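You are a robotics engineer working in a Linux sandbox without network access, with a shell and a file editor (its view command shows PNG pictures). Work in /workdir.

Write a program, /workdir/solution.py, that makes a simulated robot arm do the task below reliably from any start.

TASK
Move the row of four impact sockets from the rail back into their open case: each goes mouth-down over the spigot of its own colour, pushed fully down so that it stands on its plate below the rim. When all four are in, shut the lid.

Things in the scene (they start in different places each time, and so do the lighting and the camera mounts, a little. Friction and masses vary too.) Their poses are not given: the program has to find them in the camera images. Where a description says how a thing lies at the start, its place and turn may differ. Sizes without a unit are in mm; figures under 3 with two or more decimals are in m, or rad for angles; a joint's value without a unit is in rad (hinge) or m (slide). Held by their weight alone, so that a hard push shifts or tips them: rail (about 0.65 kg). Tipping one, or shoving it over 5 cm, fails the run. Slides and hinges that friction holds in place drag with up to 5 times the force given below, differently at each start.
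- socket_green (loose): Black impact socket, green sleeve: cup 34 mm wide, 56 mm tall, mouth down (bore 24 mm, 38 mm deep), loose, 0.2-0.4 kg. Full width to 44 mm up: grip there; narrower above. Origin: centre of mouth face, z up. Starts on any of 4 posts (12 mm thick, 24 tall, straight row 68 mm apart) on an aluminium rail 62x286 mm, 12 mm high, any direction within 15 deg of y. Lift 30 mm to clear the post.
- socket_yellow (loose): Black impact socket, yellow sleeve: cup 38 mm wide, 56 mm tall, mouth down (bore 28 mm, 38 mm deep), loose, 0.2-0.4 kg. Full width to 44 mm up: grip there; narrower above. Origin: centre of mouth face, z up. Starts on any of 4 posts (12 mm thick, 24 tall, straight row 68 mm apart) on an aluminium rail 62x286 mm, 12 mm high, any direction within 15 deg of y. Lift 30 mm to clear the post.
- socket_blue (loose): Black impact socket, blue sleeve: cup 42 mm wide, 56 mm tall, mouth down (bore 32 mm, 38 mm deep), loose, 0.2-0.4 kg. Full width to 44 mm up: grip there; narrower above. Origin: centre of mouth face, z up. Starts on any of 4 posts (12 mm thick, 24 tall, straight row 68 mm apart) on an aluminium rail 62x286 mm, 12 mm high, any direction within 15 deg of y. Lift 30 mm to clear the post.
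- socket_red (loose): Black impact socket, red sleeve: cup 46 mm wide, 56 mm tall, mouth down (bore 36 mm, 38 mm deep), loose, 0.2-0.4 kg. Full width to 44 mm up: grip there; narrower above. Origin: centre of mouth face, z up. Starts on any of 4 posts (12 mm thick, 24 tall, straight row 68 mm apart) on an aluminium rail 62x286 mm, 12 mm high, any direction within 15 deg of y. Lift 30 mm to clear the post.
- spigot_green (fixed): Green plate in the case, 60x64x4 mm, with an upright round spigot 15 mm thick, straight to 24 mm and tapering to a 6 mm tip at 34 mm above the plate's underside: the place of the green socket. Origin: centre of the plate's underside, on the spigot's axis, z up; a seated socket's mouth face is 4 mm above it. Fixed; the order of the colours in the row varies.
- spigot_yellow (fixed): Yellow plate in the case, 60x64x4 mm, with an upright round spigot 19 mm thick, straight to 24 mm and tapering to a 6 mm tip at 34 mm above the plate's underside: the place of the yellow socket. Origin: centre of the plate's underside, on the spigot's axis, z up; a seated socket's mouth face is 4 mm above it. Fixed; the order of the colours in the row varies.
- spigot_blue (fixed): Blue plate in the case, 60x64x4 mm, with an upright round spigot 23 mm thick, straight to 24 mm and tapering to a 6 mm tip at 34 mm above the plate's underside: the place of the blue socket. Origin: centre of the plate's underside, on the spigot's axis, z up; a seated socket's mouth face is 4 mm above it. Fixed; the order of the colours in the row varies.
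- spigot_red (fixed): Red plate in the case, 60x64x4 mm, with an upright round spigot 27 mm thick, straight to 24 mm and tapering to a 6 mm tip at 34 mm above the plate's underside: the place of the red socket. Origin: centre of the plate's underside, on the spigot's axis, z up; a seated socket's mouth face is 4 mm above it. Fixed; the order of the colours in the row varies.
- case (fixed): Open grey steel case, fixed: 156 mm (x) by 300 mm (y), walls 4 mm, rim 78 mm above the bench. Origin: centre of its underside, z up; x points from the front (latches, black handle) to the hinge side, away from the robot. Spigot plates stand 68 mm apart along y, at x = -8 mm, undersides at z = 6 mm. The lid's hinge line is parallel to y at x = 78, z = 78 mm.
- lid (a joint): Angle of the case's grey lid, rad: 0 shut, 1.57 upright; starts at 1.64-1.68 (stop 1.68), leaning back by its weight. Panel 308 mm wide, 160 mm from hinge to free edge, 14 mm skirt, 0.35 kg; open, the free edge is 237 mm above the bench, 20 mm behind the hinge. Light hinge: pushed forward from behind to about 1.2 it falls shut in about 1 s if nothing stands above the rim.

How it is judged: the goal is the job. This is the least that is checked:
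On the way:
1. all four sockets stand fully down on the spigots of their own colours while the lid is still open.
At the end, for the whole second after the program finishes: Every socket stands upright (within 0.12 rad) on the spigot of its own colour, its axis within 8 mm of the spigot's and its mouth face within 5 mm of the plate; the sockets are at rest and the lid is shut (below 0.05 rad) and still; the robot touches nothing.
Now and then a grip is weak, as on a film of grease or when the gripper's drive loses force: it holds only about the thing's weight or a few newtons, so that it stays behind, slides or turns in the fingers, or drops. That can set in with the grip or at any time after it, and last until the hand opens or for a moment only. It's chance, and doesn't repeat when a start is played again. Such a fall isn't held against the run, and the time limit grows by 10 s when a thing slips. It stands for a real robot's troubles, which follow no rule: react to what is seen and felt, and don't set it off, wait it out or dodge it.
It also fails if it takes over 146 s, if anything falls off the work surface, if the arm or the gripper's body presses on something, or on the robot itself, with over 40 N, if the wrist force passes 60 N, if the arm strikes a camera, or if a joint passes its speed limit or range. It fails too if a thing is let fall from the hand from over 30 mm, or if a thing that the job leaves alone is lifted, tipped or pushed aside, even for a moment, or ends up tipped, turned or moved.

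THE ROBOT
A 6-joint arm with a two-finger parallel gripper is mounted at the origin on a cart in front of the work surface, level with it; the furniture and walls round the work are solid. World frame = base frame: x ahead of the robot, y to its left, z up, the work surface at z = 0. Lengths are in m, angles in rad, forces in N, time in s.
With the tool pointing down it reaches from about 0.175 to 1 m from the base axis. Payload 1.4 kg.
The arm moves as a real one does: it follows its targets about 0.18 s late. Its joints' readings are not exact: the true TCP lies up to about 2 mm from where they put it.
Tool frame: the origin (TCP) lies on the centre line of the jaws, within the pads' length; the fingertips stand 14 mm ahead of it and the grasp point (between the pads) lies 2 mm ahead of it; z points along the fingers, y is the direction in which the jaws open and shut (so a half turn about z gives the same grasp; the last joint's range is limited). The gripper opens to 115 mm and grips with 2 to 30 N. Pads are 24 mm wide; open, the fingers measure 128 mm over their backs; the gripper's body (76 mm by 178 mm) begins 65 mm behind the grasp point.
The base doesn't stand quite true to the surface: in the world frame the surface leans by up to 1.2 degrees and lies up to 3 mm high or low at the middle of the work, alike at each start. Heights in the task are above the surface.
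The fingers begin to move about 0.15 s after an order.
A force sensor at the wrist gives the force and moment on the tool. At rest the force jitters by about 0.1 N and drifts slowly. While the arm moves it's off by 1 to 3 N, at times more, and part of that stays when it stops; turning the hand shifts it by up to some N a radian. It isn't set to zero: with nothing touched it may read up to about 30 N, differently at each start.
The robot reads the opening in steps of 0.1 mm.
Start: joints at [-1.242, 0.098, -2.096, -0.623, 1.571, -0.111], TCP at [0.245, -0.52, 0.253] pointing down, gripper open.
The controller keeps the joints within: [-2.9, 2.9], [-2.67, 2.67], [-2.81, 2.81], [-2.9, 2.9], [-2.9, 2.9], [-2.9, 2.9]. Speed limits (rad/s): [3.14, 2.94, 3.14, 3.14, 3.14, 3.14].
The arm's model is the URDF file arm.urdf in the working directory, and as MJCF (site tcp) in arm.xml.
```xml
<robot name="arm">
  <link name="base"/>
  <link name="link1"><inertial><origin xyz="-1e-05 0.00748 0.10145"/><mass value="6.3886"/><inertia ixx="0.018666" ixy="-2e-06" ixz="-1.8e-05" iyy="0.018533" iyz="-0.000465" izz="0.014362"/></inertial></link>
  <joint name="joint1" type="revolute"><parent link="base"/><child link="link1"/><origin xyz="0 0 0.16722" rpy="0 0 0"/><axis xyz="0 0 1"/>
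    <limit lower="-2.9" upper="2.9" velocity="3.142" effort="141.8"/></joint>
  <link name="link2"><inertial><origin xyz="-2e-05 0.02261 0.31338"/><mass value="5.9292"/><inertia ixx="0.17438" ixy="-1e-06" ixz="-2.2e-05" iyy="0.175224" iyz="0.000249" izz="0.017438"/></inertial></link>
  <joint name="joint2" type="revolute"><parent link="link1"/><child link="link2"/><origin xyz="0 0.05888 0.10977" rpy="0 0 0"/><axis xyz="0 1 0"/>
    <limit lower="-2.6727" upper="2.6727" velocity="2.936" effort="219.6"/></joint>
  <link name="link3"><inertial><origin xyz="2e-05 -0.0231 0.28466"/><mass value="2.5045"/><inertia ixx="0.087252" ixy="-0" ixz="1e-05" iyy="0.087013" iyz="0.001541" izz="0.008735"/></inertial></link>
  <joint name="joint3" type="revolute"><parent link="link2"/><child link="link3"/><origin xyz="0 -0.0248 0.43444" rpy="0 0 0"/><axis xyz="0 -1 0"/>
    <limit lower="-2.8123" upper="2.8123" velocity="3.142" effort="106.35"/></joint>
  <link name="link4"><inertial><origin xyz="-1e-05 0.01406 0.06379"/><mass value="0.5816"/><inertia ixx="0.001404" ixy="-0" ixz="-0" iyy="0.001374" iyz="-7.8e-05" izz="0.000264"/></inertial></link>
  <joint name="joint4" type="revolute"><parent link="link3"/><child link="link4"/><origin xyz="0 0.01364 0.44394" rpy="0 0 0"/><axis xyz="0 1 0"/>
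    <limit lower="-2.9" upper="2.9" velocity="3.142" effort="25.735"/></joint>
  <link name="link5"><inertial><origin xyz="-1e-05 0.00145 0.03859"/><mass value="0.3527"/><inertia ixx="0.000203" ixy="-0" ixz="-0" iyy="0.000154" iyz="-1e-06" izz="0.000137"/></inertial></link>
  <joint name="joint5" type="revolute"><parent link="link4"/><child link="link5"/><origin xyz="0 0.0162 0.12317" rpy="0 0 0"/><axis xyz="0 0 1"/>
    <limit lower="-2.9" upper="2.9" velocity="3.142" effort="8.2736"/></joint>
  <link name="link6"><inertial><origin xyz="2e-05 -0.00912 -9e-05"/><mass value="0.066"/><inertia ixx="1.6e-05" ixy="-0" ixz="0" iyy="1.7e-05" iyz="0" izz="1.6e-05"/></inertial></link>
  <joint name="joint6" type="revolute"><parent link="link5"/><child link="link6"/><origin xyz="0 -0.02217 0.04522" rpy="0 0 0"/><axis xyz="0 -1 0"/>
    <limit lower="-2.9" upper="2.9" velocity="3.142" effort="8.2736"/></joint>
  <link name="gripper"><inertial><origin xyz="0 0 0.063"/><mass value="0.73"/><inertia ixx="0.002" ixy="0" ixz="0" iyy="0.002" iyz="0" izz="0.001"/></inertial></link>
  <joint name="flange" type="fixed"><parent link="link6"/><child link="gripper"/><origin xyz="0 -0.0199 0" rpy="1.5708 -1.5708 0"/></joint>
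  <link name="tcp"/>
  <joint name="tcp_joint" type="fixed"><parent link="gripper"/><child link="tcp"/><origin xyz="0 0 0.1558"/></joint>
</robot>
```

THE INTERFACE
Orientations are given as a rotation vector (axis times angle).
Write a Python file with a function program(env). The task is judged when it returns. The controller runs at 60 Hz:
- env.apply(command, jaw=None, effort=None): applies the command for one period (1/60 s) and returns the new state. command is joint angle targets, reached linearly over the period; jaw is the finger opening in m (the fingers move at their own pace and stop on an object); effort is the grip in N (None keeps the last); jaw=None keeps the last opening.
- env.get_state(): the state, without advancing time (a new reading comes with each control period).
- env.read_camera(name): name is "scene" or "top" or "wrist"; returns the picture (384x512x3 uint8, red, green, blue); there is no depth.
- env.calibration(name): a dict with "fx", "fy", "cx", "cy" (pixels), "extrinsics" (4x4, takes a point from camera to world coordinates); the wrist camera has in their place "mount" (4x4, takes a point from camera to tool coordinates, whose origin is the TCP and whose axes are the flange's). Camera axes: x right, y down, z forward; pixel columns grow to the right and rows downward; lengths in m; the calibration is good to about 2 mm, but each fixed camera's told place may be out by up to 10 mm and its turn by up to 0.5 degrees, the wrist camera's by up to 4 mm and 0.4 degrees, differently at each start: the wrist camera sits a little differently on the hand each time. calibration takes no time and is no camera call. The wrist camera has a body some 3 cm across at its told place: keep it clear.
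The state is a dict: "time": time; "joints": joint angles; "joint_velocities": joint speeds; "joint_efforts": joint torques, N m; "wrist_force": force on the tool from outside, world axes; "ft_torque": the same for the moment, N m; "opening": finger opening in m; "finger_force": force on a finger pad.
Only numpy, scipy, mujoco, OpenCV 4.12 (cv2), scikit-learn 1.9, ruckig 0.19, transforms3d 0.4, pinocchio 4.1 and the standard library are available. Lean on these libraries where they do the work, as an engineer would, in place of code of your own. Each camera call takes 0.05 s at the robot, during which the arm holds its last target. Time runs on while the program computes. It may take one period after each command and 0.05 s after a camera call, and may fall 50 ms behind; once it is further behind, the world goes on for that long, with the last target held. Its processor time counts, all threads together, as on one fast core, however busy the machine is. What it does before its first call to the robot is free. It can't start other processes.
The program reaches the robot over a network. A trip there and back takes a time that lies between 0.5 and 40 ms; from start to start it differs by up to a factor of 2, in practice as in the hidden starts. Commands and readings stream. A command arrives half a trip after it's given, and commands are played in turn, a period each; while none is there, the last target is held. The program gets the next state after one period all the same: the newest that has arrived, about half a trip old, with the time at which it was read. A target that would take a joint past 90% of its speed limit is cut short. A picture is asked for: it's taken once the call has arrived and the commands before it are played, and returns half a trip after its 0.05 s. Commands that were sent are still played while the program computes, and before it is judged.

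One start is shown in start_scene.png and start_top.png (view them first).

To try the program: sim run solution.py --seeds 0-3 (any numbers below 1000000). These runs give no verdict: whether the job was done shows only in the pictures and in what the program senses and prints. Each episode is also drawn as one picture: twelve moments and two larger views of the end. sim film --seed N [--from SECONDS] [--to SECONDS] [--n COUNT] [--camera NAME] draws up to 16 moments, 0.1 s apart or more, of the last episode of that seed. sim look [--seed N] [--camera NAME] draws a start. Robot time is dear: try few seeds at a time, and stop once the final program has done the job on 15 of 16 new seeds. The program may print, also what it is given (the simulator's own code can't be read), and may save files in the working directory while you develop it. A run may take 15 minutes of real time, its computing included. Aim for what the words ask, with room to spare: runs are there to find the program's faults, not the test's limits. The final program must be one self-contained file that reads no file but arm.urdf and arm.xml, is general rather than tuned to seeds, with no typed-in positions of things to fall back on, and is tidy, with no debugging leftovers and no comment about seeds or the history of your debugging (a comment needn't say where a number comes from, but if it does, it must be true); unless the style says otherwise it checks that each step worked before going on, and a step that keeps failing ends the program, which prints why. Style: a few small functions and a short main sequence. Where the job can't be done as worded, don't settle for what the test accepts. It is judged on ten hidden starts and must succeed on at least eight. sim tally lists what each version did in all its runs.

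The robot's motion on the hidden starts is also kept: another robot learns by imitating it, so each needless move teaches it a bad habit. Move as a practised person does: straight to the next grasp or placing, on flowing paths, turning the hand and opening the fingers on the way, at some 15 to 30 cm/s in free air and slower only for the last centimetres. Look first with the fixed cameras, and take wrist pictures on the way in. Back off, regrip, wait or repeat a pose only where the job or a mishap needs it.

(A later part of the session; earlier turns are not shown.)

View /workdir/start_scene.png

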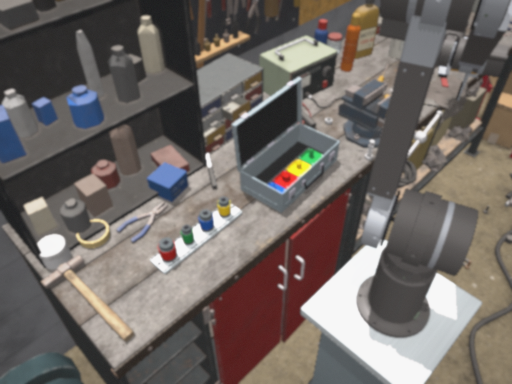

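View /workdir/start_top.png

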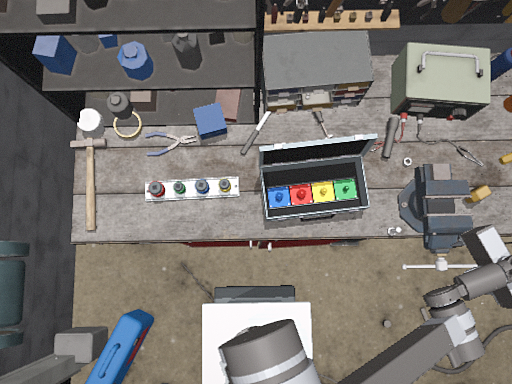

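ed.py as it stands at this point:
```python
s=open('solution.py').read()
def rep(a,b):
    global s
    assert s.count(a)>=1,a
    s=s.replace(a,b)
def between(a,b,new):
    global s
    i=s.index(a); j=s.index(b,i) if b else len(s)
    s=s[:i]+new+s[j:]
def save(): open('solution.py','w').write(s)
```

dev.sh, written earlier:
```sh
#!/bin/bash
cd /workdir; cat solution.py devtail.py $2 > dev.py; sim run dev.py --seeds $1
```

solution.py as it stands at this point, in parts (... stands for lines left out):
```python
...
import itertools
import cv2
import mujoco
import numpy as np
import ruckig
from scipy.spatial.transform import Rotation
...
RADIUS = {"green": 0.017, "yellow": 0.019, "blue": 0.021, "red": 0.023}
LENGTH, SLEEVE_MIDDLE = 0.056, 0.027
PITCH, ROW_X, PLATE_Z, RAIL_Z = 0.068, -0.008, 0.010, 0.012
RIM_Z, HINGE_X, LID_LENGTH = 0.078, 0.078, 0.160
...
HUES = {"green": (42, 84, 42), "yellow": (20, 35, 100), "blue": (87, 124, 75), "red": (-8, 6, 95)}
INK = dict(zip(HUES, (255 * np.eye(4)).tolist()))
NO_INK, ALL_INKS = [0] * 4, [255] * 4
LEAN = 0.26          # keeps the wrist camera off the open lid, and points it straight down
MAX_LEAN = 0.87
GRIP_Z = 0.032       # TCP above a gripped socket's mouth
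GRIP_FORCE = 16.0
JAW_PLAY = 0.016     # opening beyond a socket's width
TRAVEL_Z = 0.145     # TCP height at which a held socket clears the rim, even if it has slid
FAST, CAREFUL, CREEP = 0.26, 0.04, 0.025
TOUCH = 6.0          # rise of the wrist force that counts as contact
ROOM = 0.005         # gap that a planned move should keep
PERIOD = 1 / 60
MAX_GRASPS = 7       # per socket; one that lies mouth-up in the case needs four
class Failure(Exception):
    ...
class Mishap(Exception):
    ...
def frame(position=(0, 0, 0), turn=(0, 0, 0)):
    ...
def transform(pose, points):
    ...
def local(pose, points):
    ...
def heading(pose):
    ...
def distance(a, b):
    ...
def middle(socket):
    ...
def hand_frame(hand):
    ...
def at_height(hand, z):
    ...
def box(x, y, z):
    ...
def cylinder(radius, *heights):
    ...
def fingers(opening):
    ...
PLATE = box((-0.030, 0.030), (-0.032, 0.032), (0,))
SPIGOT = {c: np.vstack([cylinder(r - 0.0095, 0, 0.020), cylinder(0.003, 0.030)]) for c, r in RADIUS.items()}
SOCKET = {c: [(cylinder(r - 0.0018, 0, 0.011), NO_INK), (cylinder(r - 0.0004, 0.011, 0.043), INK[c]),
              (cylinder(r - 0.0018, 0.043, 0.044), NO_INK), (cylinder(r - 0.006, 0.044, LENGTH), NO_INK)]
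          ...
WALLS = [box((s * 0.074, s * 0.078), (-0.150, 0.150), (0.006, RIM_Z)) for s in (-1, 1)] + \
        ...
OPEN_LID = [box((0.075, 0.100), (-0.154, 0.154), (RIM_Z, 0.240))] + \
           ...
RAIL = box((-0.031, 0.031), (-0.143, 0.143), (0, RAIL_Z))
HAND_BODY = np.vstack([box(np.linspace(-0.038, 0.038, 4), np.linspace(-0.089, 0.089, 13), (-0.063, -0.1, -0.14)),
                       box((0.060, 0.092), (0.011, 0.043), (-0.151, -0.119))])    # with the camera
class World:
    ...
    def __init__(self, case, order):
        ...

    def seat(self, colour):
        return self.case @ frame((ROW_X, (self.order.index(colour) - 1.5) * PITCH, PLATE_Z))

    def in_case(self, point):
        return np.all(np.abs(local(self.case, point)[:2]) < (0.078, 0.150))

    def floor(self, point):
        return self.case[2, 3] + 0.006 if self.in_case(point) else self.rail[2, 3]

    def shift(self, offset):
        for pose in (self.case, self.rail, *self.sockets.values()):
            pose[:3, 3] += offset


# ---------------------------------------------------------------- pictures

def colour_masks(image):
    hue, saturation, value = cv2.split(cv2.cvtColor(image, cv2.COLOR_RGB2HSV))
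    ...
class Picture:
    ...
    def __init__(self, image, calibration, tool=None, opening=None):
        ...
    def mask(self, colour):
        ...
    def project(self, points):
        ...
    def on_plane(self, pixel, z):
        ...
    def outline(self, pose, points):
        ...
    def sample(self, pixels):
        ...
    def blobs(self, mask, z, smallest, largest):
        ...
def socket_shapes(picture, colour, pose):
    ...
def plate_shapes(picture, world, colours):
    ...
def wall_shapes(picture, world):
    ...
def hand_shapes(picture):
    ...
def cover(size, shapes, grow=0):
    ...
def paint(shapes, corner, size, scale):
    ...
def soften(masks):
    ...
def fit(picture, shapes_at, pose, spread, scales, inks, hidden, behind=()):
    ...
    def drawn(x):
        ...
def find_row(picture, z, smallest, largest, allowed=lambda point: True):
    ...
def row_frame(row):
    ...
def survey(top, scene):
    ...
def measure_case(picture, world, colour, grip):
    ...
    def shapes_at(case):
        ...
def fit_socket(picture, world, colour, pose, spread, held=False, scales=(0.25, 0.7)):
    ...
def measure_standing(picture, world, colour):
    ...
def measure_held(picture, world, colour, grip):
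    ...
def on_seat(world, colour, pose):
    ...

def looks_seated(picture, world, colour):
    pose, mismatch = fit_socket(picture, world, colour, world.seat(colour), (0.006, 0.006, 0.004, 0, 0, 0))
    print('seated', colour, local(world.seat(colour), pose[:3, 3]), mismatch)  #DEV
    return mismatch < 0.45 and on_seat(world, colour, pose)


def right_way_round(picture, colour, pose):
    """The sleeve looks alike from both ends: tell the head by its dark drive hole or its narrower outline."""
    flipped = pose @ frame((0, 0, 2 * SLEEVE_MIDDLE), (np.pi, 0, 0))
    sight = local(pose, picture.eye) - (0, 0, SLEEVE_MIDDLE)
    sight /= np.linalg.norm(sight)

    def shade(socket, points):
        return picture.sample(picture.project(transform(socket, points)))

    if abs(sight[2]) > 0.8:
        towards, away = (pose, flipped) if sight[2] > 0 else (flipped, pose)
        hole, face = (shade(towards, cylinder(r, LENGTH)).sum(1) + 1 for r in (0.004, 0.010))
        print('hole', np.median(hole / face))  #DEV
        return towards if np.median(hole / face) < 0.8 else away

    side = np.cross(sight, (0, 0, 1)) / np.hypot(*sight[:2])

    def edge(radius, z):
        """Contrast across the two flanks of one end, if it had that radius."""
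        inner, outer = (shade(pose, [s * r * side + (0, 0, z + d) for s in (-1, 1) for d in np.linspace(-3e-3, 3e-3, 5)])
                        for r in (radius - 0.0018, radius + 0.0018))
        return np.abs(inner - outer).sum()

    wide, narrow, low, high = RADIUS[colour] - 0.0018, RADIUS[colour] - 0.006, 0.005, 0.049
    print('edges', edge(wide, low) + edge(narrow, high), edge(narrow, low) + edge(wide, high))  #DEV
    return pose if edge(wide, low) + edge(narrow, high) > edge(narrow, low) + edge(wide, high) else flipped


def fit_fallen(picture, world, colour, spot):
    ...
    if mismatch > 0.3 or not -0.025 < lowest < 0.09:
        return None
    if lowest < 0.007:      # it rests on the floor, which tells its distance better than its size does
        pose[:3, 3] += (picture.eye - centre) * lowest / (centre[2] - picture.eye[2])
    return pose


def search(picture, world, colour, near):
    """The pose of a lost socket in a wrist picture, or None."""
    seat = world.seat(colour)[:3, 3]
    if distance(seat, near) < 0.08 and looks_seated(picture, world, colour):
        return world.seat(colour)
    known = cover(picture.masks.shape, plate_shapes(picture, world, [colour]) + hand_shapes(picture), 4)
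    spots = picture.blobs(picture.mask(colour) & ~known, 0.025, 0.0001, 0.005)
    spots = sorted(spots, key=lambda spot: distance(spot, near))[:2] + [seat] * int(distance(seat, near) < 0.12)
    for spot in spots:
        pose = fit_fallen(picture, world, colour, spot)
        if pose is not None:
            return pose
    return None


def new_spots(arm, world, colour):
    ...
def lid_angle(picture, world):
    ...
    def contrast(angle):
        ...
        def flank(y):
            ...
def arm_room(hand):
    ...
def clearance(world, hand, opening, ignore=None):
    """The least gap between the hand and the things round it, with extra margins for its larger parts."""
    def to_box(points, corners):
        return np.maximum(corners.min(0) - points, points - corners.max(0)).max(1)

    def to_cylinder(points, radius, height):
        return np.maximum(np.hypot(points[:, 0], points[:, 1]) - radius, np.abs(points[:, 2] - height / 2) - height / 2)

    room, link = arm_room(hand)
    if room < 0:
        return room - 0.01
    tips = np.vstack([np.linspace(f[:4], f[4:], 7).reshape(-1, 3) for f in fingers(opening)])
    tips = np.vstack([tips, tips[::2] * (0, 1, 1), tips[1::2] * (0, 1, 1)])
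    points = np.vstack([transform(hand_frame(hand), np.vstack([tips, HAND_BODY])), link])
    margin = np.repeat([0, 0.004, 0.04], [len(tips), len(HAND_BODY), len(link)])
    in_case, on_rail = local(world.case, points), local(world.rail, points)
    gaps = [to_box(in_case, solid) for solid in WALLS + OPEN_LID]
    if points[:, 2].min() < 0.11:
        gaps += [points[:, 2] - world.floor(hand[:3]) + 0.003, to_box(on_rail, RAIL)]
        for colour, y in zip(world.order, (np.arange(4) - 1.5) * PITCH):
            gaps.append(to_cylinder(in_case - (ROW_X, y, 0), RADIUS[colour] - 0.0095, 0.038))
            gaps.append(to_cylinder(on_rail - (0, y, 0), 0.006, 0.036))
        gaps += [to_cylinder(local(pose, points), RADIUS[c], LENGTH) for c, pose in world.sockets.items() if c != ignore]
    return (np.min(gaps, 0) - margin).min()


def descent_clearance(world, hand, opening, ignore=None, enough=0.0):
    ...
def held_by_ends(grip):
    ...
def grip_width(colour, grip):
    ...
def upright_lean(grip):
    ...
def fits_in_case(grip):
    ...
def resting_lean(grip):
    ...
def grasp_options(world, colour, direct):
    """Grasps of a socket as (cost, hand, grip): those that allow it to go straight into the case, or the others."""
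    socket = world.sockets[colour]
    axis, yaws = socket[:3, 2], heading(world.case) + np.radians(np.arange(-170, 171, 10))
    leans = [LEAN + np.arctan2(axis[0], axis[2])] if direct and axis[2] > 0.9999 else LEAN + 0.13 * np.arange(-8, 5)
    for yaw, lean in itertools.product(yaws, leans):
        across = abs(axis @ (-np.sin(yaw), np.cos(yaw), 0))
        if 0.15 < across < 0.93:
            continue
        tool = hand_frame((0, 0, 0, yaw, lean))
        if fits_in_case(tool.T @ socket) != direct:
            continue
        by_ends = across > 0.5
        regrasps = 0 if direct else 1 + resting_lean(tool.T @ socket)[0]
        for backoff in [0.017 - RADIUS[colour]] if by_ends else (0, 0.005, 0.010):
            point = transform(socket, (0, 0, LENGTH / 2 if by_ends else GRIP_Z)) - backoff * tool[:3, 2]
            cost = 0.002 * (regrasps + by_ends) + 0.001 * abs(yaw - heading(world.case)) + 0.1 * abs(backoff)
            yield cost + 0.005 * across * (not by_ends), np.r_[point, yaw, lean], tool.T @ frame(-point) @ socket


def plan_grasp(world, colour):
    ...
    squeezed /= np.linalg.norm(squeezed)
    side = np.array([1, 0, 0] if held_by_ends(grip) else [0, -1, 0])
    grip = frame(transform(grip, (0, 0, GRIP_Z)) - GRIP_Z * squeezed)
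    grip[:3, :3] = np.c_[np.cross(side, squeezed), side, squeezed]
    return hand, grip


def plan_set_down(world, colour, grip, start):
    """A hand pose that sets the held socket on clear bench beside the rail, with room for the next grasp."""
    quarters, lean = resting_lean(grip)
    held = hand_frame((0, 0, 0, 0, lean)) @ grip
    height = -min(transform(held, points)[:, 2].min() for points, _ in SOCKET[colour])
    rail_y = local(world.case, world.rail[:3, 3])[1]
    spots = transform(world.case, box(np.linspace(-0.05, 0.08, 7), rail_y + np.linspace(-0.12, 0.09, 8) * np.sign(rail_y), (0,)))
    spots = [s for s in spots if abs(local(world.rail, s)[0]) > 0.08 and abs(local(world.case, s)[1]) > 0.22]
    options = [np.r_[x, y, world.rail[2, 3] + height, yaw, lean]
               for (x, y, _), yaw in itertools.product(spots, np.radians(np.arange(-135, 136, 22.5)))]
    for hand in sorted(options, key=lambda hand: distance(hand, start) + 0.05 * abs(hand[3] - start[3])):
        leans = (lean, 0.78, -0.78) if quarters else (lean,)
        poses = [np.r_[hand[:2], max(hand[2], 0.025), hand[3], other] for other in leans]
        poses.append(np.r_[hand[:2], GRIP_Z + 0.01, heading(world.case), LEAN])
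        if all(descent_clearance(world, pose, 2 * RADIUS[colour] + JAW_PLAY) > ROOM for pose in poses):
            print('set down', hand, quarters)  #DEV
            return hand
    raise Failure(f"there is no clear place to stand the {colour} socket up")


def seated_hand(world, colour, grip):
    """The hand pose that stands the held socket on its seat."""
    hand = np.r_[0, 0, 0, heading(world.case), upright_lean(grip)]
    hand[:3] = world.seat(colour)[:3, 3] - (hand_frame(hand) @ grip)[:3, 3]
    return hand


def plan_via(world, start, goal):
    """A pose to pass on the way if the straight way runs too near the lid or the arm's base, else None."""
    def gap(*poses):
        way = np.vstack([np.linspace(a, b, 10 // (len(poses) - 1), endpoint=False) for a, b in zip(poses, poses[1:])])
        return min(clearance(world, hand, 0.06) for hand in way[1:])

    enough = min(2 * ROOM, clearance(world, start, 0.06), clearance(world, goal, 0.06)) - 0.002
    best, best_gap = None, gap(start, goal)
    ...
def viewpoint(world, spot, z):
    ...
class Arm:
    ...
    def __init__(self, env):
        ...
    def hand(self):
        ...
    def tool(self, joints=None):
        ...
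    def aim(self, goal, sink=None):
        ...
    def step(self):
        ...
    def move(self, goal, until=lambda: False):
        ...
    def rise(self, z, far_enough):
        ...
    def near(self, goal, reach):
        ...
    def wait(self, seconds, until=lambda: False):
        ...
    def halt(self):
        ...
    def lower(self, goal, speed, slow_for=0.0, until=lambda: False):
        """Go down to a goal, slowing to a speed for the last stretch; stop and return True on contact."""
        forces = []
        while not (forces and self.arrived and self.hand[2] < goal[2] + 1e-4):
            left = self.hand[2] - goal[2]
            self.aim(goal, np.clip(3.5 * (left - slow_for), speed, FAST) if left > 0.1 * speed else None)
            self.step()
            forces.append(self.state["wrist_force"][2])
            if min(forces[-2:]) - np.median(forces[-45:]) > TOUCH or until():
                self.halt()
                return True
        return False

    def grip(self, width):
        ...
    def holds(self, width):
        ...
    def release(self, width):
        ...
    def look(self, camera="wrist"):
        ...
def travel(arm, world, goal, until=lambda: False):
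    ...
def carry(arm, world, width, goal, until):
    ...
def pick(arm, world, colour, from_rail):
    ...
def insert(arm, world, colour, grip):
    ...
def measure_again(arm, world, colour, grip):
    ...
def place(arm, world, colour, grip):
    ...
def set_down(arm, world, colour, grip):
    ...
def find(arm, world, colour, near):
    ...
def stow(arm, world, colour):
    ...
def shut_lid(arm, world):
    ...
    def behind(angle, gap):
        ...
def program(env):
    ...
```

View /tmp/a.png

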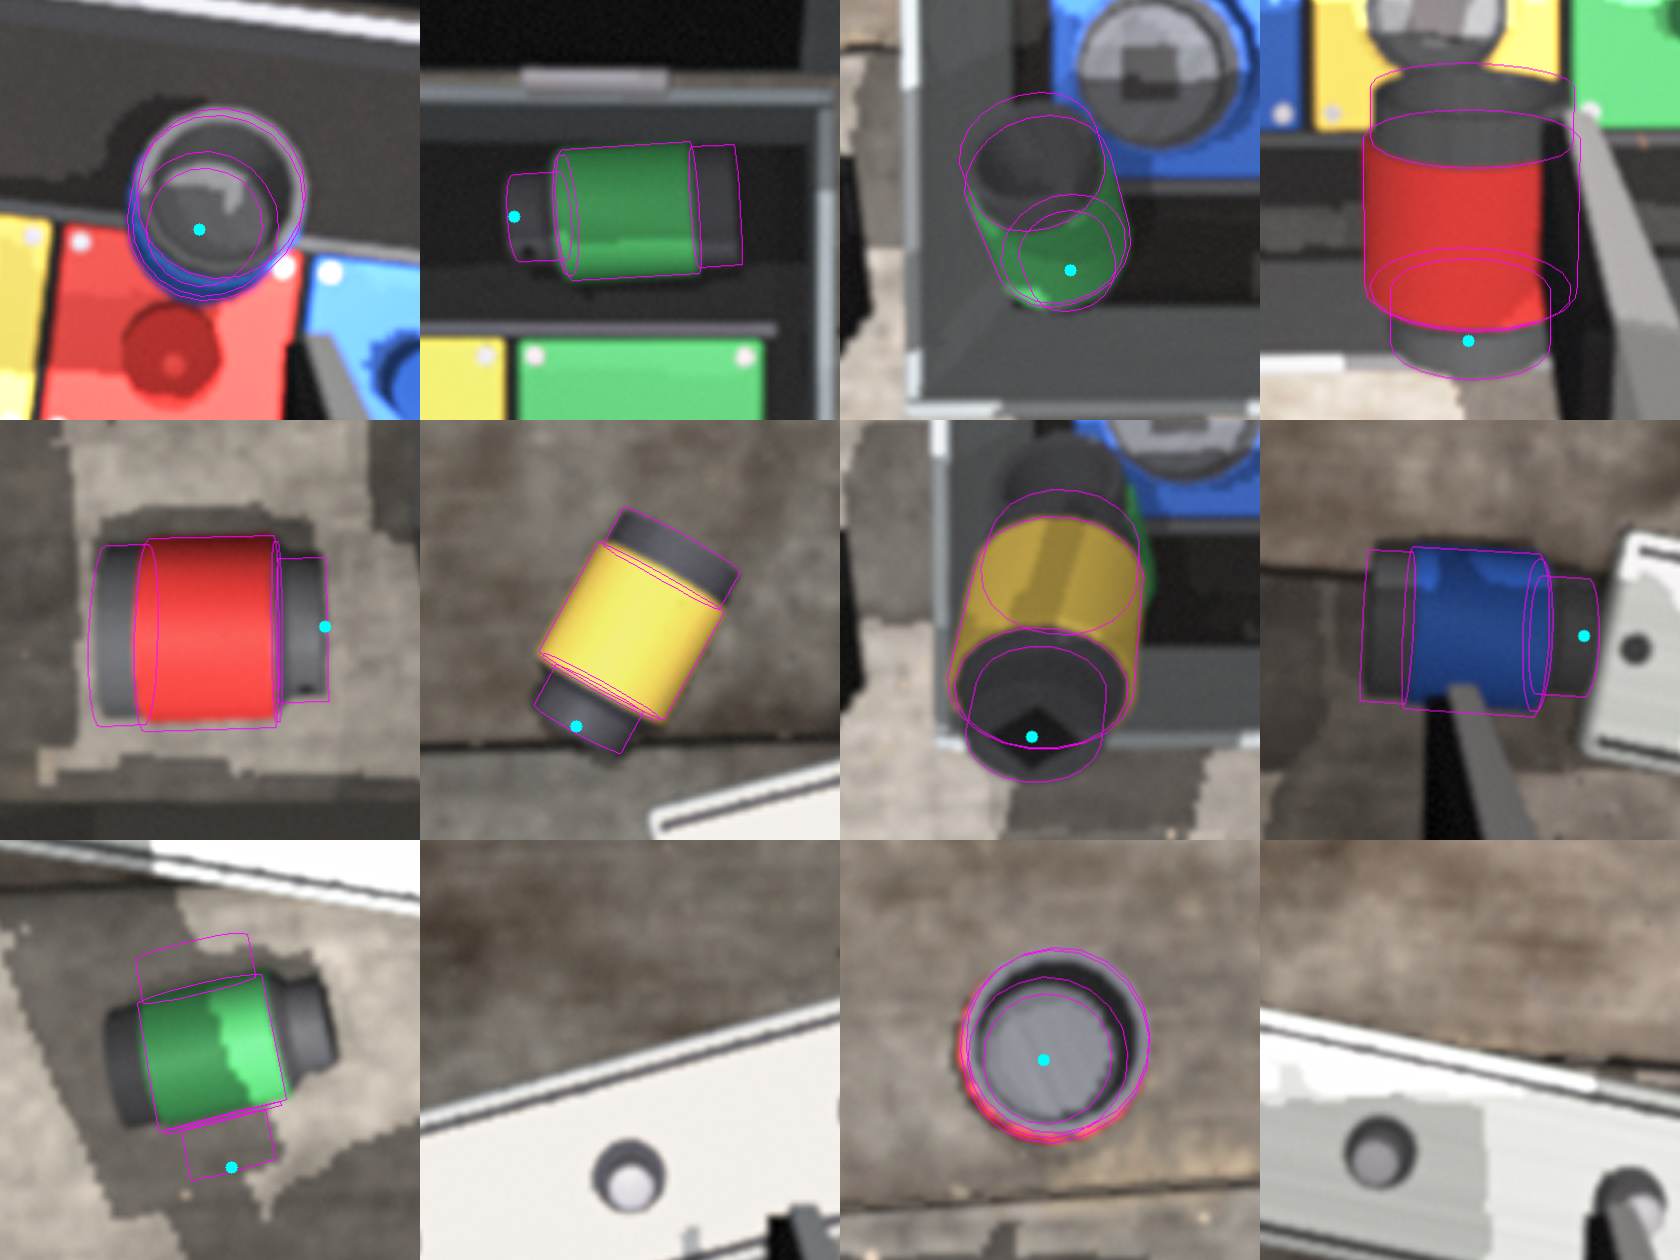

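```bash
cd /workdir; python - <<'E'
from ed import *
between("def right_way_round","def search",'''def turned_over(pose):
    return pose @ frame((0, 0, 2 * SLEEVE_MIDDLE), (np.pi, 0, 0))


def sight_line(picture, pose):
    """The direction of the camera, in a socket's own axes."""
    sight = local(pose, picture.eye) - (0, 0, SLEEVE_MIDDLE)
    return sight / np.linalg.norm(sight)


def shows_drive_hole(picture, pose):
    hole, face = (picture.sample(picture.project(transform(pose, cylinder(radius, LENGTH)))).sum(1) + 1
                  for radius in (0.004, 0.010))
    print('hole', np.median(hole / face))  #DEV
    return np.median(hole / face) < 0.8


def flank_contrast(picture, colour, pose):
    """How well the flanks of a socket's wide mouth and narrow head follow edges in the picture."""
    side = np.cross(sight_line(picture, pose), (0, 0, 1))
    side /= np.linalg.norm(side)
    ends = [(RADIUS[colour] - 0.0018, np.linspace(0.001, 0.007, 6)), (RADIUS[colour] - 0.006, np.linspace(0.049, 0.055, 6))]
    inner, outer = (picture.sample(picture.project(transform(pose, [
        sign * (radius + step) * side + (0, 0, z) for radius, heights in ends for z in heights for sign in (-1, 1)])))
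        for step in (-0.002, 0.0015))
    return np.sqrt(np.abs(inner - outer).sum(1)).mean()


def true_attitude(picture, colour, poses):
    """Choose among poses that suit the sleeve, which looks alike from both ends, by the socket's dark parts."""
    facing = sight_line(picture, poses[0])[2]
    if abs(facing) > 0.8:
        head_on = poses[0] if facing > 0 else turned_over(poses[0])
        return head_on if shows_drive_hole(picture, head_on) else turned_over(head_on)
    print('flanks', sorted({(round(flank_contrast(picture, colour, p), 1), *p[:3, 2].round(0).tolist()) for p in poses + [turned_over(pose) for pose in poses]})[::-1])  #DEV
    return max(poses + [turned_over(pose) for pose in poses], key=lambda pose: flank_contrast(picture, colour, pose))


def fit_fallen(picture, world, colour, spot):
    """The pose of a socket that may lie any way round near a spot, or None."""
    spread, trials = (0.012, 0.012, 0.012, 0.4, 0.4, 0), []
    pixel = picture.project(spot[None])[0]
    attitudes = np.radians([(0, 0), *itertools.product((0, 45, 90, 135), (90, 45, -45))])
    for height, (bearing, tilt) in itertools.product((0.025, 0.07) if world.in_case(spot) else (0.025,), attitudes):
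        start = frame(picture.on_plane(pixel, world.floor(spot) + height), (0, 0, bearing)) @ \\
            frame(turn=(0, tilt, 0)) @ frame((0, 0, -SLEEVE_MIDDLE))
        trials.append(fit_socket(picture, world, colour, start, spread, scales=(0.2, 0.5)))
        if trials[0][0][2, 2] > 0.99 and trials[0][1] < 0.12:
            break
    trials.sort(key=lambda trial: trial[1])
    pose = true_attitude(picture, colour, [pose for pose, mismatch in trials if mismatch < trials[0][1] + 0.03])
    pose, mismatch = fit_socket(picture, world, colour, pose, spread)
    centre = middle(pose)
    lowest = min(transform(pose, points)[:, 2].min() for points, _ in SOCKET[colour]) - world.floor(centre)
    print('fallen', colour, centre, pose[:3, 2], 'low', round(lowest, 4), mismatch, len(trials))  #DEV
    if mismatch > 0.3 or not -0.025 < lowest < 0.09:
        return None
    if lowest < 0.018:      # it rests on the floor, which tells its distance better than its size does
        pose[:3, 3] += (picture.eye - centre) * lowest / (centre[2] - picture.eye[2])
    return pose


''')
between("    def floor(","    def shift",'''    def floor(self, point):
        """The height of the case's floor, the rail or the bench under a point."""
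        if self.in_case(point):
            return self.case[2, 3] + 0.008
        return self.rail[2, 3] + RAIL_Z * np.all(np.abs(local(self.rail, point)[:2]) < RAIL.max(0)[:2])

''')
rep("gaps += [points[:, 2] - world.floor(hand[:3]) + 0.003, to_box(on_rail, RAIL)]","gaps += [points[:, 2] - world.floor(hand[:3]) + 0.004, to_box(on_rail, RAIL)]")
rep("+ 0.1 * abs(backoff)\n","+ 0.1 * abs(backoff)\n            cost += 0.0005 * abs(lean - LEAN) + 0.005 * across * (not by_ends)\n")
rep("yield cost + 0.005 * across * (not by_ends),","yield cost,")
rep("    leans = [LEAN + np.arctan2(axis[0], axis[2])] if direct and axis[2] > 0.9999 else LEAN + 0.13 * np.arange(-8, 5)","    leans = [LEAN] if direct and axis[2] == 1 else LEAN + 0.13 * np.arange(-8, 5)")
between("def plan_set_down","def seated_hand",'''def plan_set_down(world, colour, grip, start):
    """A hand pose that sets the held socket on clear bench beside the rail, with room for the next grasp."""
    quarters, lean = resting_lean(grip)
    held = hand_frame((0, 0, 0, 0, lean)) @ grip
    height = world.rail[2, 3] - min(transform(held, points)[:, 2].min() for points, _ in SOCKET[colour])
    rail_y = local(world.case, world.rail[:3, 3])[1]
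    spots = box(np.linspace(-0.06, 0.07, 8), rail_y + np.linspace(-0.18, 0.09, 10) * np.sign(rail_y), (0,))
    spots = transform(world.case, spots[np.abs(spots[:, 1]) > 0.21])
    spots = spots[np.any(np.abs(local(world.rail, spots)[:, :2]) > RAIL.max(0)[:2] + 0.042, axis=1)]
    options = [np.r_[x, y, height, yaw, lean]
               for (x, y, _), yaw in itertools.product(spots, np.radians(np.arange(-135, 136, 22.5)))]
    opening, second_best = grip_width(colour, grip) + JAW_PLAY, None
    for hand in sorted(options, key=lambda hand: distance(hand, start) + 0.05 * abs(hand[3] - start[3])):
        if descent_clearance(world, at_height(hand, max(height, 0.025)), opening) < ROOM:
            continue
        second_best = hand if second_best is None else second_best
        following = np.r_[hand[:2], GRIP_Z, heading(world.case), LEAN]
        if quarters == 1:       # a lying socket is stood up by a hand that leans over its head
            head = (hand_frame(hand) @ grip)[:3, 2]
            bearing = np.arctan2(head[1], head[0])
            following[3:] = (bearing, -0.78) if abs(bearing) < np.pi / 2 else (bearing - np.pi * np.sign(bearing), 0.78)
        if descent_clearance(world, following, opening) > 2 * ROOM:
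            print('set down', hand, quarters)  #DEV
            return hand
    if second_best is None:
        raise Failure(f"there is no clear place to stand the {colour} socket up")
    return second_best


''')
rep('''            forces.append(self.state["wrist_force"][2])
            if min(forces[-2:]) - np.median(forces[-45:]) > TOUCH or until():''','''            forces.append(self.state["wrist_force"])
            push = np.array(forces[-2:]) - np.median(forces[-45:], axis=0)
            if push[:, 2].min() > TOUCH or np.linalg.norm(push, axis=1).min() > 2.5 * TOUCH or until():''')
save()
E
OMP_NUM_THREADS=1 python t10.py | sed 's/np.float64//g'
```

View /tmp/a.png

```text
== 84570
standing yellow [0.505 0.158 0.009] 0.08333197
hole 1.6835313246129282
fallen blue [ 0.521 -0.218  0.027] [-0.218  0.03  -0.975] low -0.0059 0.13291526 26
grasp [ 0.52  -0.218  0.028 -0.052  0.65 ] 0.0007 False (1, (-0.6992103293696341))
set down [ 0.578  0.129  0.017 -0.785 -0.699] 1
   times 1.05 0.07 0.13
flanks [((10.1), -0.0, -1.0, 0.0), ((9.9), -0.0, -1.0, -0.0), ((9.4), -0.0, -1.0, -0.0), ((8.6), 0.0, -1.0, -0.0), ((7.4), -0.0, 1.0, 0.0), ((7.1), 0.0, 1.0, 0.0), ((6.6), 0.0, 1.0, 0.0), ((6.5), 0.0, 1.0, -0.0), ((6.2), -0.0, -1.0, -0.0), ((5.0), 0.0, 1.0, 0.0)]
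fallen red [0.417 0.03  0.03 ] [-0.026 -1.     0.009] low 0.0106 0.028953781 13
grasp [ 0.412  0.026  0.02  -1.623  0.26 ] -0.0007 False (1, (0.250936133077968))
set down [0.445 0.076 0.019 1.178 0.251] 1
   times 0.55 0.07 0.11
flanks [((10.0), 0.0, -1.0, -0.0), ((9.4), 0.0, -1.0, 0.0), ((6.8), -0.0, 1.0, 0.0), ((6.8), 0.0, -1.0, -0.0), ((6.4), -0.0, 1.0, -0.0), ((5.8), -0.0, 1.0, 0.0), ((5.4), -1.0, -0.0, 0.0), ((5.3), -1.0, -0.0, 0.0), ((4.9), -1.0, -0.0, 1.0), ((4.8), -1.0, -0.0, 0.0), ((4.7), -1.0, -0.0, 0.0), ((4.5), 1.0, 0.0, -0.0), ((4.3), 1.0, 0.0, -0.0), ((4.1), 1.0, 0.0, -1.0), ((4.0), 1.0, 0.0, -0.0), ((3.1), 1.0, 0.0, -0.0)]
fallen green [0.448 0.239 0.017] [ 0.163 -0.983 -0.086] low 0.0021 0.03963821 13
grasp [ 0.449  0.235  0.014 -1.449  0.13 ] -0.0007 False (1, (0.21600040698452272))
set down [ 0.455  0.256  0.013 -1.571  0.216] 1
   times 0.52 0.04 0.01
== 01885
standing blue [ 0.446 -0.086  0.01 ] 0.19779703
seated green [-0.005  0.006 -0.031] 0.99886584
flanks [((7.6), -0.0, 1.0, -0.0), ((7.4), -0.0, 1.0, -0.0), ((7.3), -0.0, 1.0, -0.0), ((7.2), -0.0, 1.0, 0.0), ((6.2), -0.0, 1.0, 0.0), ((4.2), 0.0, -1.0, 0.0), ((3.8), 0.0, -1.0, 0.0), ((3.6), 0.0, -1.0, 0.0), ((3.4), 0.0, -1.0, -0.0), ((3.3), 0.0, -1.0, -0.0), ((2.7), -1.0, -0.0, 0.0), ((2.6), -1.0, -0.0, 0.0), ((2.0), 1.0, 0.0, -0.0)]
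fallen green [0.515 0.078 0.037] [-0.037  0.999 -0.025] low 0.0072 0.028342659 26
grasp [0.516 0.08  0.029 0.151 0.65 ] -0.0281 False (1, 0.0)
set down [ 0.529 -0.066  0.015 -1.963  0.   ] 1
   times 0.94 0.16 0.07
flanks [((8.6), -1.0, 1.0, -0.0), ((8.4), -1.0, 0.0, -0.0), ((8.3), -1.0, 0.0, 0.0), ((8.0), -1.0, 1.0, 0.0), ((7.7), -1.0, 0.0, -0.0), ((6.7), 1.0, -0.0, -0.0), ((6.5), 1.0, -1.0, -0.0), ((6.2), 1.0, -0.0, 0.0), ((6.1), 1.0, -1.0, 0.0), ((5.7), 1.0, -1.0, 0.0), ((5.1), 1.0, -0.0, 0.0)]
fallen yellow [ 0.514 -0.04   0.026] [-0.86   0.507 -0.053] low 0.0089 0.031062106 13
grasp [ 0.51  -0.037  0.017 -0.547 -0.78 ] -0.0003 False (1, (-0.8331967846040227))
set down [ 0.528 -0.096  0.017  0.393 -0.833] 1
   times 0.46 0.05 0.08
hole 1.1762854912674408
fallen red [ 0.612 -0.405 -0.021] [ 0.35  -0.429 -0.832] low -0.0526 0.49155447 13
hole 1.0
fallen red [ 0.649 -0.467  0.053] [ 0.397 -0.49  -0.776] low 0.0222 0.4774931 13
== 26885
standing blue [0.424 0.142 0.011] 0.047163326
seated green [-0.02  -0.015 -0.002] 0.8895853
hole 1.0360315110500158
fallen green [ 0.446 -0.033  0.055] [-0.696  0.06  -0.715] low 0.0233 0.18818106 26
grasp [ 0.442 -0.032  0.052 -0.062  0.   ] -0.0026 False (1, (-0.7970467768974312))
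set down [ 0.548  0.144  0.015 -0.393 -0.797] 1
   times 0.82 0.17 0.2
flanks [((8.9), -1.0, -0.0, 1.0), ((8.8), -1.0, -0.0, 1.0), ((8.6), -1.0, -0.0, 1.0), ((8.4), -1.0, -0.0, 1.0), ((7.8), 1.0, 0.0, -1.0), ((7.7), -1.0, -0.0, 1.0), ((6.6), 1.0, 0.0, -1.0), ((6.5), 1.0, 0.0, -1.0), ((6.4), 1.0, 0.0, -1.0)]
fallen yellow [ 0.431 -0.032  0.078] [-0.531 -0.063  0.845] low 0.0423 0.022397192 26
grasp [ 0.429 -0.032  0.082 -0.062  0.78 ] 0.002 True (0, (0.22359008548310477))
set down [0.509 0.117 0.031 0.    0.224] 0
   times 0.8 0.04 0.09
hole 1.0135696114412658
fallen red [0.521 0.104 0.024] [-0.016  0.015 -1.   ] low -0.0043 0.21413302 13
grasp [ 0.521  0.104  0.023 -0.062 -0.78 ] 0.0004 False (1, (0.8075593279901541))
set down [ 0.511  0.147  0.021 -0.785  0.808] 1
   times 0.5 0.14 0.07
== 77399
standing yellow [ 0.466 -0.128  0.01 ] 0.18014313
flanks [((15.2), -1.0, -0.0, -0.0), ((14.7), -1.0, -0.0, -0.0), ((13.4), -1.0, -0.0, 0.0), ((12.5), -1.0, -0.0, -0.0), ((11.4), -1.0, 0.0, 0.0), ((10.4), -1.0, 0.0, -0.0), ((6.5), 1.0, 0.0, 0.0), ((6.1), 1.0, -0.0, -0.0), ((5.7), 1.0, -0.0, 0.0), ((5.2), 1.0, 0.0, 0.0), ((4.9), 1.0, 0.0, 0.0), ((3.8), 1.0, 0.0, -0.0)]
fallen red [0.453 0.186 0.083] [-0.993 -0.058 -0.102] low 0.0482 0.022369644 26
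grasp [0.448 0.185 0.083 0.061 0.26 ] 0.001 False (1, (0.1580036597016896))
set down [ 0.489 -0.041  0.021  0.393  0.158] 1
   times 1.12 0.04 0.03
flanks [((7.3), 0.0, -1.0, 0.0), ((7.1), -0.0, 1.0, 0.0), ((7.0), 0.0, -1.0, 0.0), ((6.6), -0.0, 1.0, -0.0), ((6.3), 0.0, -1.0, -0.0), ((6.0), -0.0, 1.0, -0.0)]
fallen blue [ 0.474 -0.055  0.024] [ 0.015 -0.999  0.042] low 0.005 0.028327353 13
grasp [ 0.474 -0.068  0.027  1.632  0.78 ] -0.0001 False (0, (-0.748998994369602))
set down [ 0.55  -0.127  0.037  1.571 -0.749] 0
   times 0.47 0.06 0.04
[(0.9500000000000001), (0.45), (0.05), (0.0), (0.05), (0.0), (0.05), (0.05)]
[(1.0), (0.6000000000000001), (0.0), (0.0)]
[(0.8), (0.15000000000000002), (0.0), (0.0)]
```

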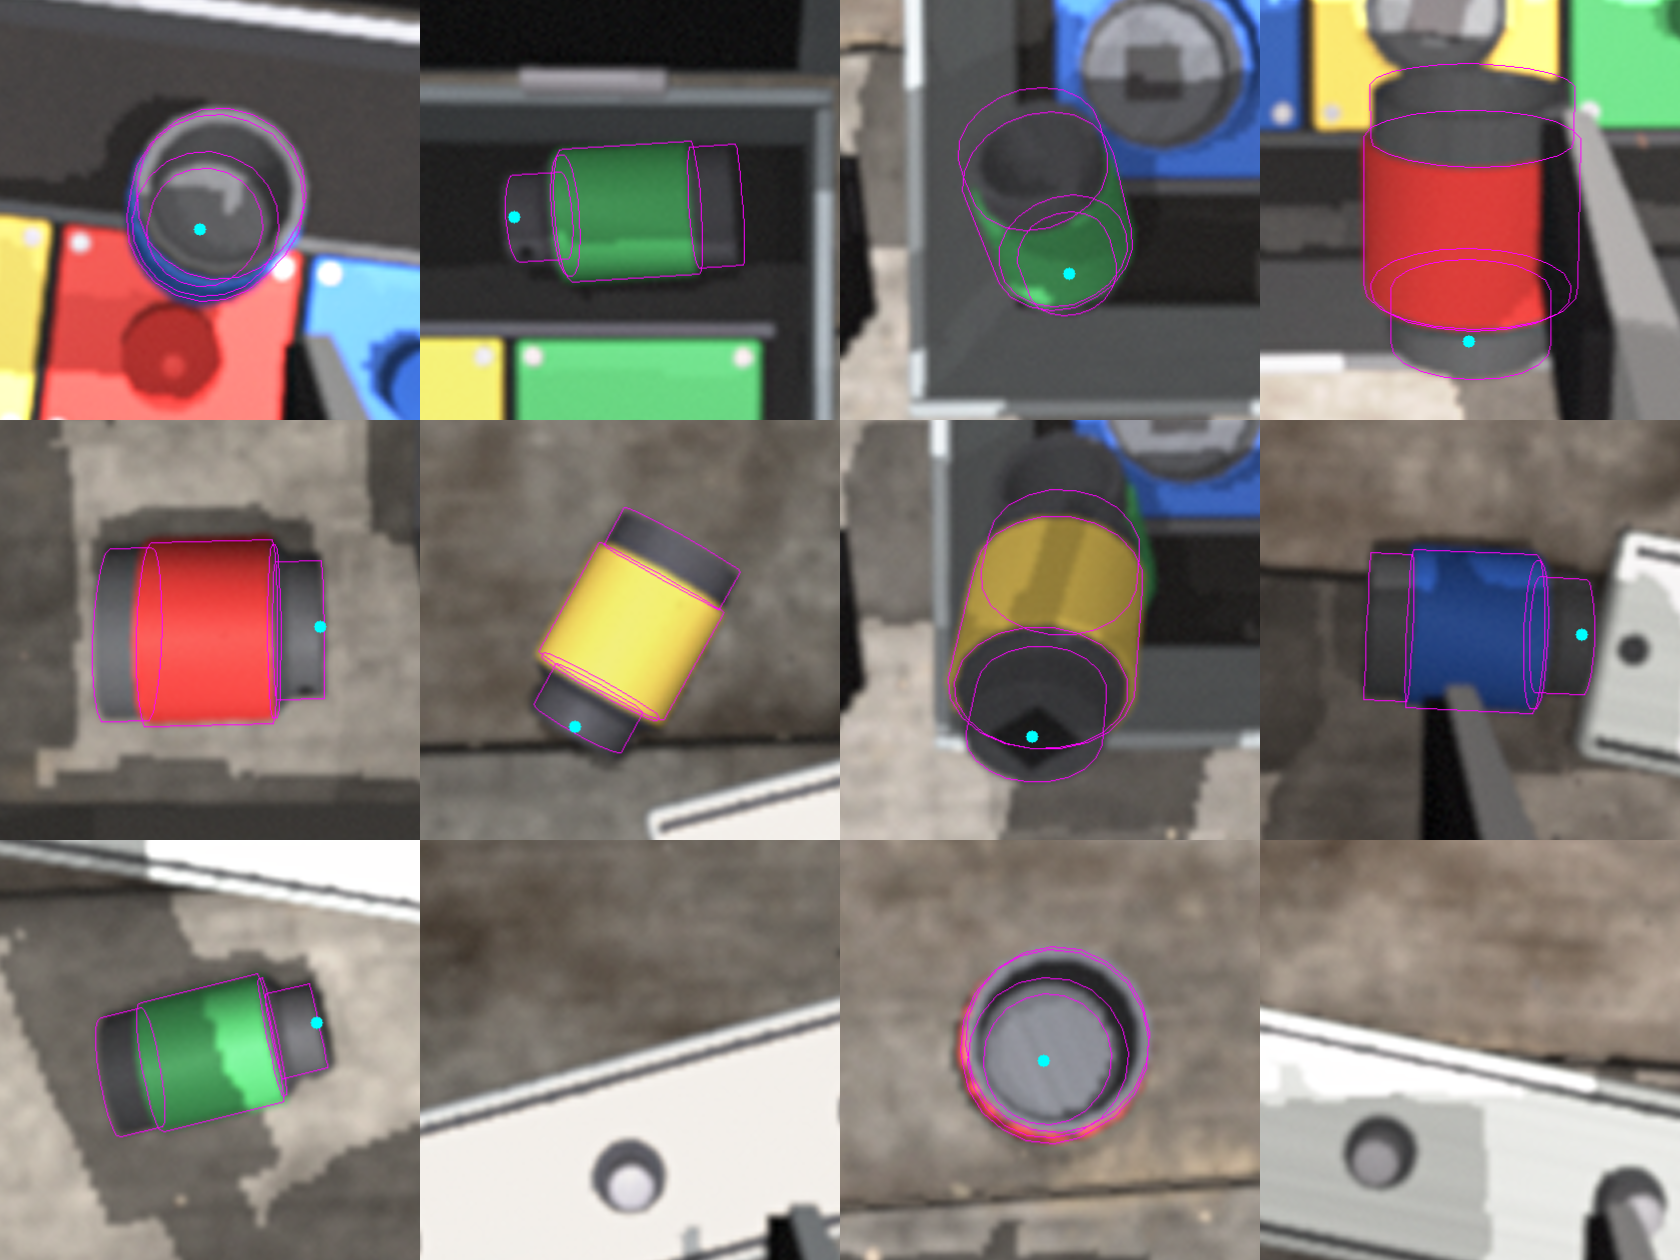

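```bash
cd /workdir; python - <<'E'
from ed import *
between("    centre = middle(pose)\n","def search",'''    print('fallen', colour, middle(pose), pose[:3, 2], mismatch, len(trials))  #DEV
    return settle(picture, world, colour, pose) if mismatch < 0.3 else None


def lowest_point(colour, pose):
    return min(transform(pose, points)[:, 2].min() for points, _ in SOCKET[colour])


def settle(picture, world, colour, pose):
    """Put a socket seen close to the floor squarely on it; None if its height is impossible."""
    centre, axis = middle(pose), pose[:3, 2]
    height = lowest_point(colour, pose) - world.floor(centre)
    if not -0.018 < height < 0.018:
        return pose if 0 < height < 0.09 else None
    square = axis * ((1, 1, 0) if abs(axis[2]) < 0.2 else (0, 0, 1) if abs(axis[2]) > 0.98 else 1)
    pose = frame(centre, np.cross(axis, square)) @ frame(-centre) @ pose
    height = lowest_point(colour, pose) - world.floor(centre)
    return frame((picture.eye - centre) * height / (centre[2] - picture.eye[2])) @ pose


''')
rep("world.rail[2, 3] - min(transform(held, points)[:, 2].min() for points, _ in SOCKET[colour])","world.rail[2, 3] - lowest_point(colour, held)")
save()
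E
./dev.sh 1-2; ./dev.sh 4; ./dev.sh 33
```

```text
seed 1: ran (35.27 s, 0.23 s of it while the program computed)
  peaks (forces smoothed over 0.04 s; joint_speed as a share of its limit): {'wrist_N': 4.97, 'joint_speed': 0.33}
  printed:
    grasp [0.4803 0.2034 0.044  0.1084 0.26  ] 0.005 True (0, np.float64(0.2599999999999998))
    standing green [0.4858 0.1932 0.01  ] 0.07325016
    held green [0.     0.0012 0.0011] [-0.0151 -0.0025  0.9999] 0.114856996
    case [ 0.4905 -0.1512  0.0054] 0.12485878009792249 0.0839572
    touch -0.009 7.6417
    seated green [ 0.0001 -0.0013 -0.0062] 0.04932821
    grasp [0.4932 0.2545 0.042  0.1249 0.26  ] 0.005 True (0, np.float64(0.2599999999999998))
    standing blue [0.4996 0.2595 0.0102] 0.052495167
    held blue [0.0009 0.0008 0.004 ] [-0.0098 -0.0028  0.9999] 0.08028902
    touch -0.009 14.4
    seated blue [ 0.0006 -0.0005 -0.0032] 0.049845465
    grasp [0.5099 0.3251 0.042  0.1249 0.26  ] 0.005 True (0, np.float64(0.2599999999999998))
    standing red [0.5149 0.3254 0.0124] 0.052078784
    via [0.4841 0.1898 0.145  0.1249 0.26  ] 0.020994524372300916 0.008
    held red [0.0002 0.0005 0.0037] [-0.0058 -0.0028  1.    ] 0.07333094
    via [0.4787 0.176  0.145  0.1249 0.2596] 0.02064124694349082 0.008
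    touch -0.009 21.5083
    seated red [ 0.0004 -0.0003 -0.0049] 0.03458857
    grasp [0.5313 0.3933 0.042  0.1249 0.26  ] 0.005 True (0, np.float64(0.2599999999999998))
    via [0.4743 0.0322 0.145  0.1249 0.2592] 0.012336836690140327 0.008
    standing yellow [0.5295 0.3924 0.0123] 0.06546301
    via [ 0.4857 -0.0622  0.145   0.1249  0.26  ] 0.013104070166692305 0.008
    held yellow [0.0003 0.0009 0.0042] [-0.0215 -0.0056  0.9998] 0.086125344
    via [0.4761 0.1778 0.145  0.1249 0.255 ] 0.01913277543501075 0.008
    touch -0.009 29.825
    seated yellow [-0.0014 -0.0002 -0.0107] 0.04409403
    lid 0.0 0.0
    done: four sockets seated and the lid shut
    TAG 76348 end 33.8833
seed 2: ran (33.78 s, 0.07 s of it while the program computed)
  peaks (forces smoothed over 0.04 s; joint_speed as a share of its limit): {'wrist_N': 14.39, 'joint_speed': 0.32}
  printed:
    grasp [ 0.5103 -0.0945  0.044  -0.1035  0.26  ] 0.005 True (0, np.float64(0.2599999999999998))
    standing red [ 0.5056 -0.097   0.0065] 0.08915434
    via [ 0.4768  0.0212  0.145  -0.1035  0.26  ] 0.010813289734883536 0.008
    held red [-0.0012 -0.0026  0.0021] [0.0037 0.0008 1.    ] 0.079684086
    via [ 0.4718  0.0355  0.145  -0.1035  0.2622] 0.0164700244927688 0.008
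    case [0.4732 0.2518 0.0014] -0.09978434489220706 0.032527052
    touch 0.0015 6.4417
    seated red [ 0.0003 -0.0003  0.0023] 0.019250961
    grasp [ 0.5095 -0.1629  0.0385 -0.0998  0.26  ] 0.005 True (0, np.float64(0.2599999999999998))
    via [ 0.4619  0.1554  0.145  -0.0998  0.2651] 0.009710543384298467 0.008
    standing green [ 0.5113 -0.1718  0.0068] 0.13950583
    via [ 0.4766 -0.0527  0.145  -0.0998  0.26  ] 0.014118755305130296 0.008
    held green [-0.0017 -0.0021 -0.0032] [-0.0045  0.0018  1.    ] 0.1243287
    via [ 0.4708 -0.0385  0.145  -0.0998  0.2594] 0.019450347962702206 0.008
    touch -0.0024 13.3917
    seated green [ 0.0008 -0.001   0.0015] 0.044068906
    grasp [ 0.5181 -0.232   0.0385 -0.0998  0.26  ] 0.005 True (0, np.float64(0.2599999999999998))
    via [ 0.4602  0.0868  0.145  -0.0998  0.2587] 0.01802260952551751 0.008
    standing blue [ 0.5188 -0.2395  0.0051] 0.14019011
    via [ 0.4798 -0.1204  0.145  -0.0998  0.26  ] 0.016501404123003622 0.008
    held blue [-0.0005 -0.0026 -0.0002] [0.0032 0.0016 1.    ] 0.0847589
    touch -0.0016 20.3833
    seated blue [-0.0001 -0.0004  0.0001] 0.036129963
    grasp [ 0.5313 -0.3016  0.0385 -0.0998  0.26  ] 0.005 True (0, np.float64(0.2599999999999998))
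    standing yellow [ 0.526  -0.307   0.0042] 0.12176163
    via [ 0.4909 -0.1067  0.145  -0.0998  0.26  ] 0.010652684652158791 0.008
    held yellow [-0.0007 -0.0023 -0.0006] [-0.0056  0.0032  1.    ] 0.10274839
    via [ 0.4694  0.1651  0.145  -0.0998  0.2582] 0.015587168167033674 0.008
    touch 0.0012 28.375
    seated yellow [ 0.0009 -0.0001  0.0026] 0.034550305
    lid 0.0 0.0
    done: four sockets seated and the lid shut
    TAG 01518 end 32.4083
seed 1 drawn, picture: /workdir/pics/film_14_1.png
seed 2 drawn, picture: /workdir/pics/film_14_2.png
2 run
seed 4: ran (35.43 s, 0.43 s of it while the program computed)
  peaks (forces smoothed over 0.04 s; joint_speed as a share of its limit): {'wrist_N': 15.68, 'joint_speed': 0.48}
  printed:
    grasp [ 0.4895 -0.0268  0.044   0.4115  0.26  ] 0.0045 True (0, np.float64(0.2599999999999998))
    standing red [ 0.4997 -0.0315  0.0076] 0.1290763
    held red [ 0.0009 -0.0019 -0.0075] [-0.0231 -0.0068  0.9997] 0.07591922
    case [ 0.4719  0.2001 -0.0026] -0.10568116957903569 0.017302653
    touch 0.0001 5.8
    seated red [ 0.0014 -0.001   0.002 ] 0.029838137
    grasp [ 0.4764 -0.0926  0.0396 -0.1057  0.26  ] 0.005 True (0, np.float64(0.2599999999999998))
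    standing blue [ 0.4869 -0.1012  0.0048] 0.15891632
    via [ 0.459  -0.0186  0.145  -0.1057  0.26  ] 0.014652806402148378 0.008
    blue: the socket slipped out of the hand
    hole 0.5958779561574474
    fallen blue [ 0.4846 -0.1023  0.0291] [ 0.0125 -0.0173  0.9998] 0.1154766 13
    grasp [ 0.485  -0.1029  0.0396 -0.1057  0.26  ] 0.005 True (0, np.float64(0.26000430043347666))
    via [ 0.4577 -0.0198  0.145  -0.1057  0.26  ] 0.01605070482076282 0.008
    held blue [-0.0001 -0.0019 -0.0017] [0.0016 0.0027 1.    ] 0.12517469
    touch 0.0005 15.7917
    seated blue [ 0.0002 -0.0004  0.0027] 0.0364834
    grasp [ 0.4722 -0.1647  0.0396 -0.1057  0.26  ] 0.005 True (0, np.float64(0.2599999999999998))
    standing green [ 0.4737 -0.1695  0.0053] 0.14487003
    held green [-0.001  -0.0017 -0.003 ] [0.0016 0.0016 1.    ] 0.13226767
    touch 0.0017 22.5333
    seated green [ 0.0014 -0.0009  0.0038] 0.056326877
    grasp [ 0.4594 -0.2258  0.0396 -0.1057  0.26  ] 0.005 True (0, np.float64(0.2599999999999998))
    standing yellow [ 0.4606 -0.2341  0.0048] 0.12118146
    held yellow [-0.0009 -0.002  -0.0021] [0.0012 0.0029 1.    ] 0.09116326
    touch 0.0021 30.0417
    seated yellow [ 0.0007 -0.0003  0.0028] 0.05073147
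    lid 0.1 0.0
    done: four sockets seated and the lid shut
    TAG 32557 end 34.075
seed 4 drawn, picture: /workdir/pics/film_15_4.png
1 run
seed 33: ran (41.84 s, 1.18 s of it while the program computed)
  peaks (forces smoothed over 0.04 s; joint_speed as a share of its limit): {'wrist_N': 16.59, 'joint_speed': 0.41}
  printed:
    grasp [ 0.4146  0.007   0.044  -0.0686  0.26  ] 0.005 True (0, np.float64(0.2599999999999998))
    standing red [0.4262 0.0129 0.0078] 0.082417674
    held red [-0.0006 -0.0022  0.0032] [-0.001   0.0003  1.    ] 0.08654173
    case [ 0.4796 -0.2501 -0.0054] -0.06176391719527935 0.026693601
    touch 0.0011 7.0
    seated red [ 0.0024 -0.0015  0.0033] 0.026771292
    grasp [ 0.4167  0.0851  0.0398 -0.0618  0.26  ] 0.005 True (0, np.float64(0.2599999999999998))
    standing blue [0.42   0.0837 0.0075] 0.4223803
    standing blue [ 0.4226  0.0588 -0.0032] 1.0
    blue: the blue socket is not standing where it was seen
    hole 0.40013938669852644
    fallen blue [0.4201 0.0801 0.0369] [ 0.0284 -0.1741  0.9843] 0.12653482 13
    grasp [ 0.42    0.0802  0.0399 -0.0618  0.26  ] 0.005 True (0, np.float64(0.2608188696816889))
    held blue [ 0.0003 -0.002   0.0035] [-0.0057 -0.0011  1.    ] 0.089889355
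    touch -0.0014 16.8167
    seated blue [ 0.0019 -0.0017  0.0004] 0.0312667
    grasp [ 0.4237  0.1544  0.0398 -0.0618  0.26  ] 0.005 True (0, np.float64(0.2599999999999998))
    standing yellow [0.4241 0.1475 0.0051] 0.9819225
    yellow: the yellow socket is not standing where it was seen
    hole 0.2611251361251361
    fallen yellow [0.4153 0.1461 0.0372] [-0.0101 -0.0357  0.9993] 0.12951222 13
    grasp [ 0.415   0.1463  0.0398 -0.0618  0.26  ] 0.005 True (0, np.float64(0.25999280069145403))
    held yellow [ 0.0005 -0.0021  0.0051] [-0.0136 -0.0025  0.9999] 0.08154049
    touch 0.0024 26.3833
    seated yellow [ 0.002  -0.0008  0.0026] 0.04684091
    grasp [ 0.4125  0.2223  0.0398 -0.0618  0.26  ] 0.005 True (0, np.float64(0.2599999999999998))
    standing green [0.4171 0.2166 0.0073] 1.0
    green: the green socket is not standing where it was seen
    hole 0.360175568743818
    fallen green [0.4099 0.2135 0.0361] [ 0.0197 -0.0009  0.9998] 0.13478722 13
    grasp [ 0.4098  0.2136  0.0398 -0.0618  0.26  ] 0.005 True (0, np.float64(0.2600051417583584))
    held green [ 0.0012 -0.0014  0.0014] [-0.0362 -0.0028  0.9993] 0.13629186
    touch -0.009 36.2667
    seated green [ 0.0011 -0.0015  0.0024] 0.03284466
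    lid 0.05 0.0
    done: four sockets seated and the lid shut
    TAG 34944 end 40.4167
seed 33 drawn, picture: /workdir/pics/film_16_33.png
1 run
```

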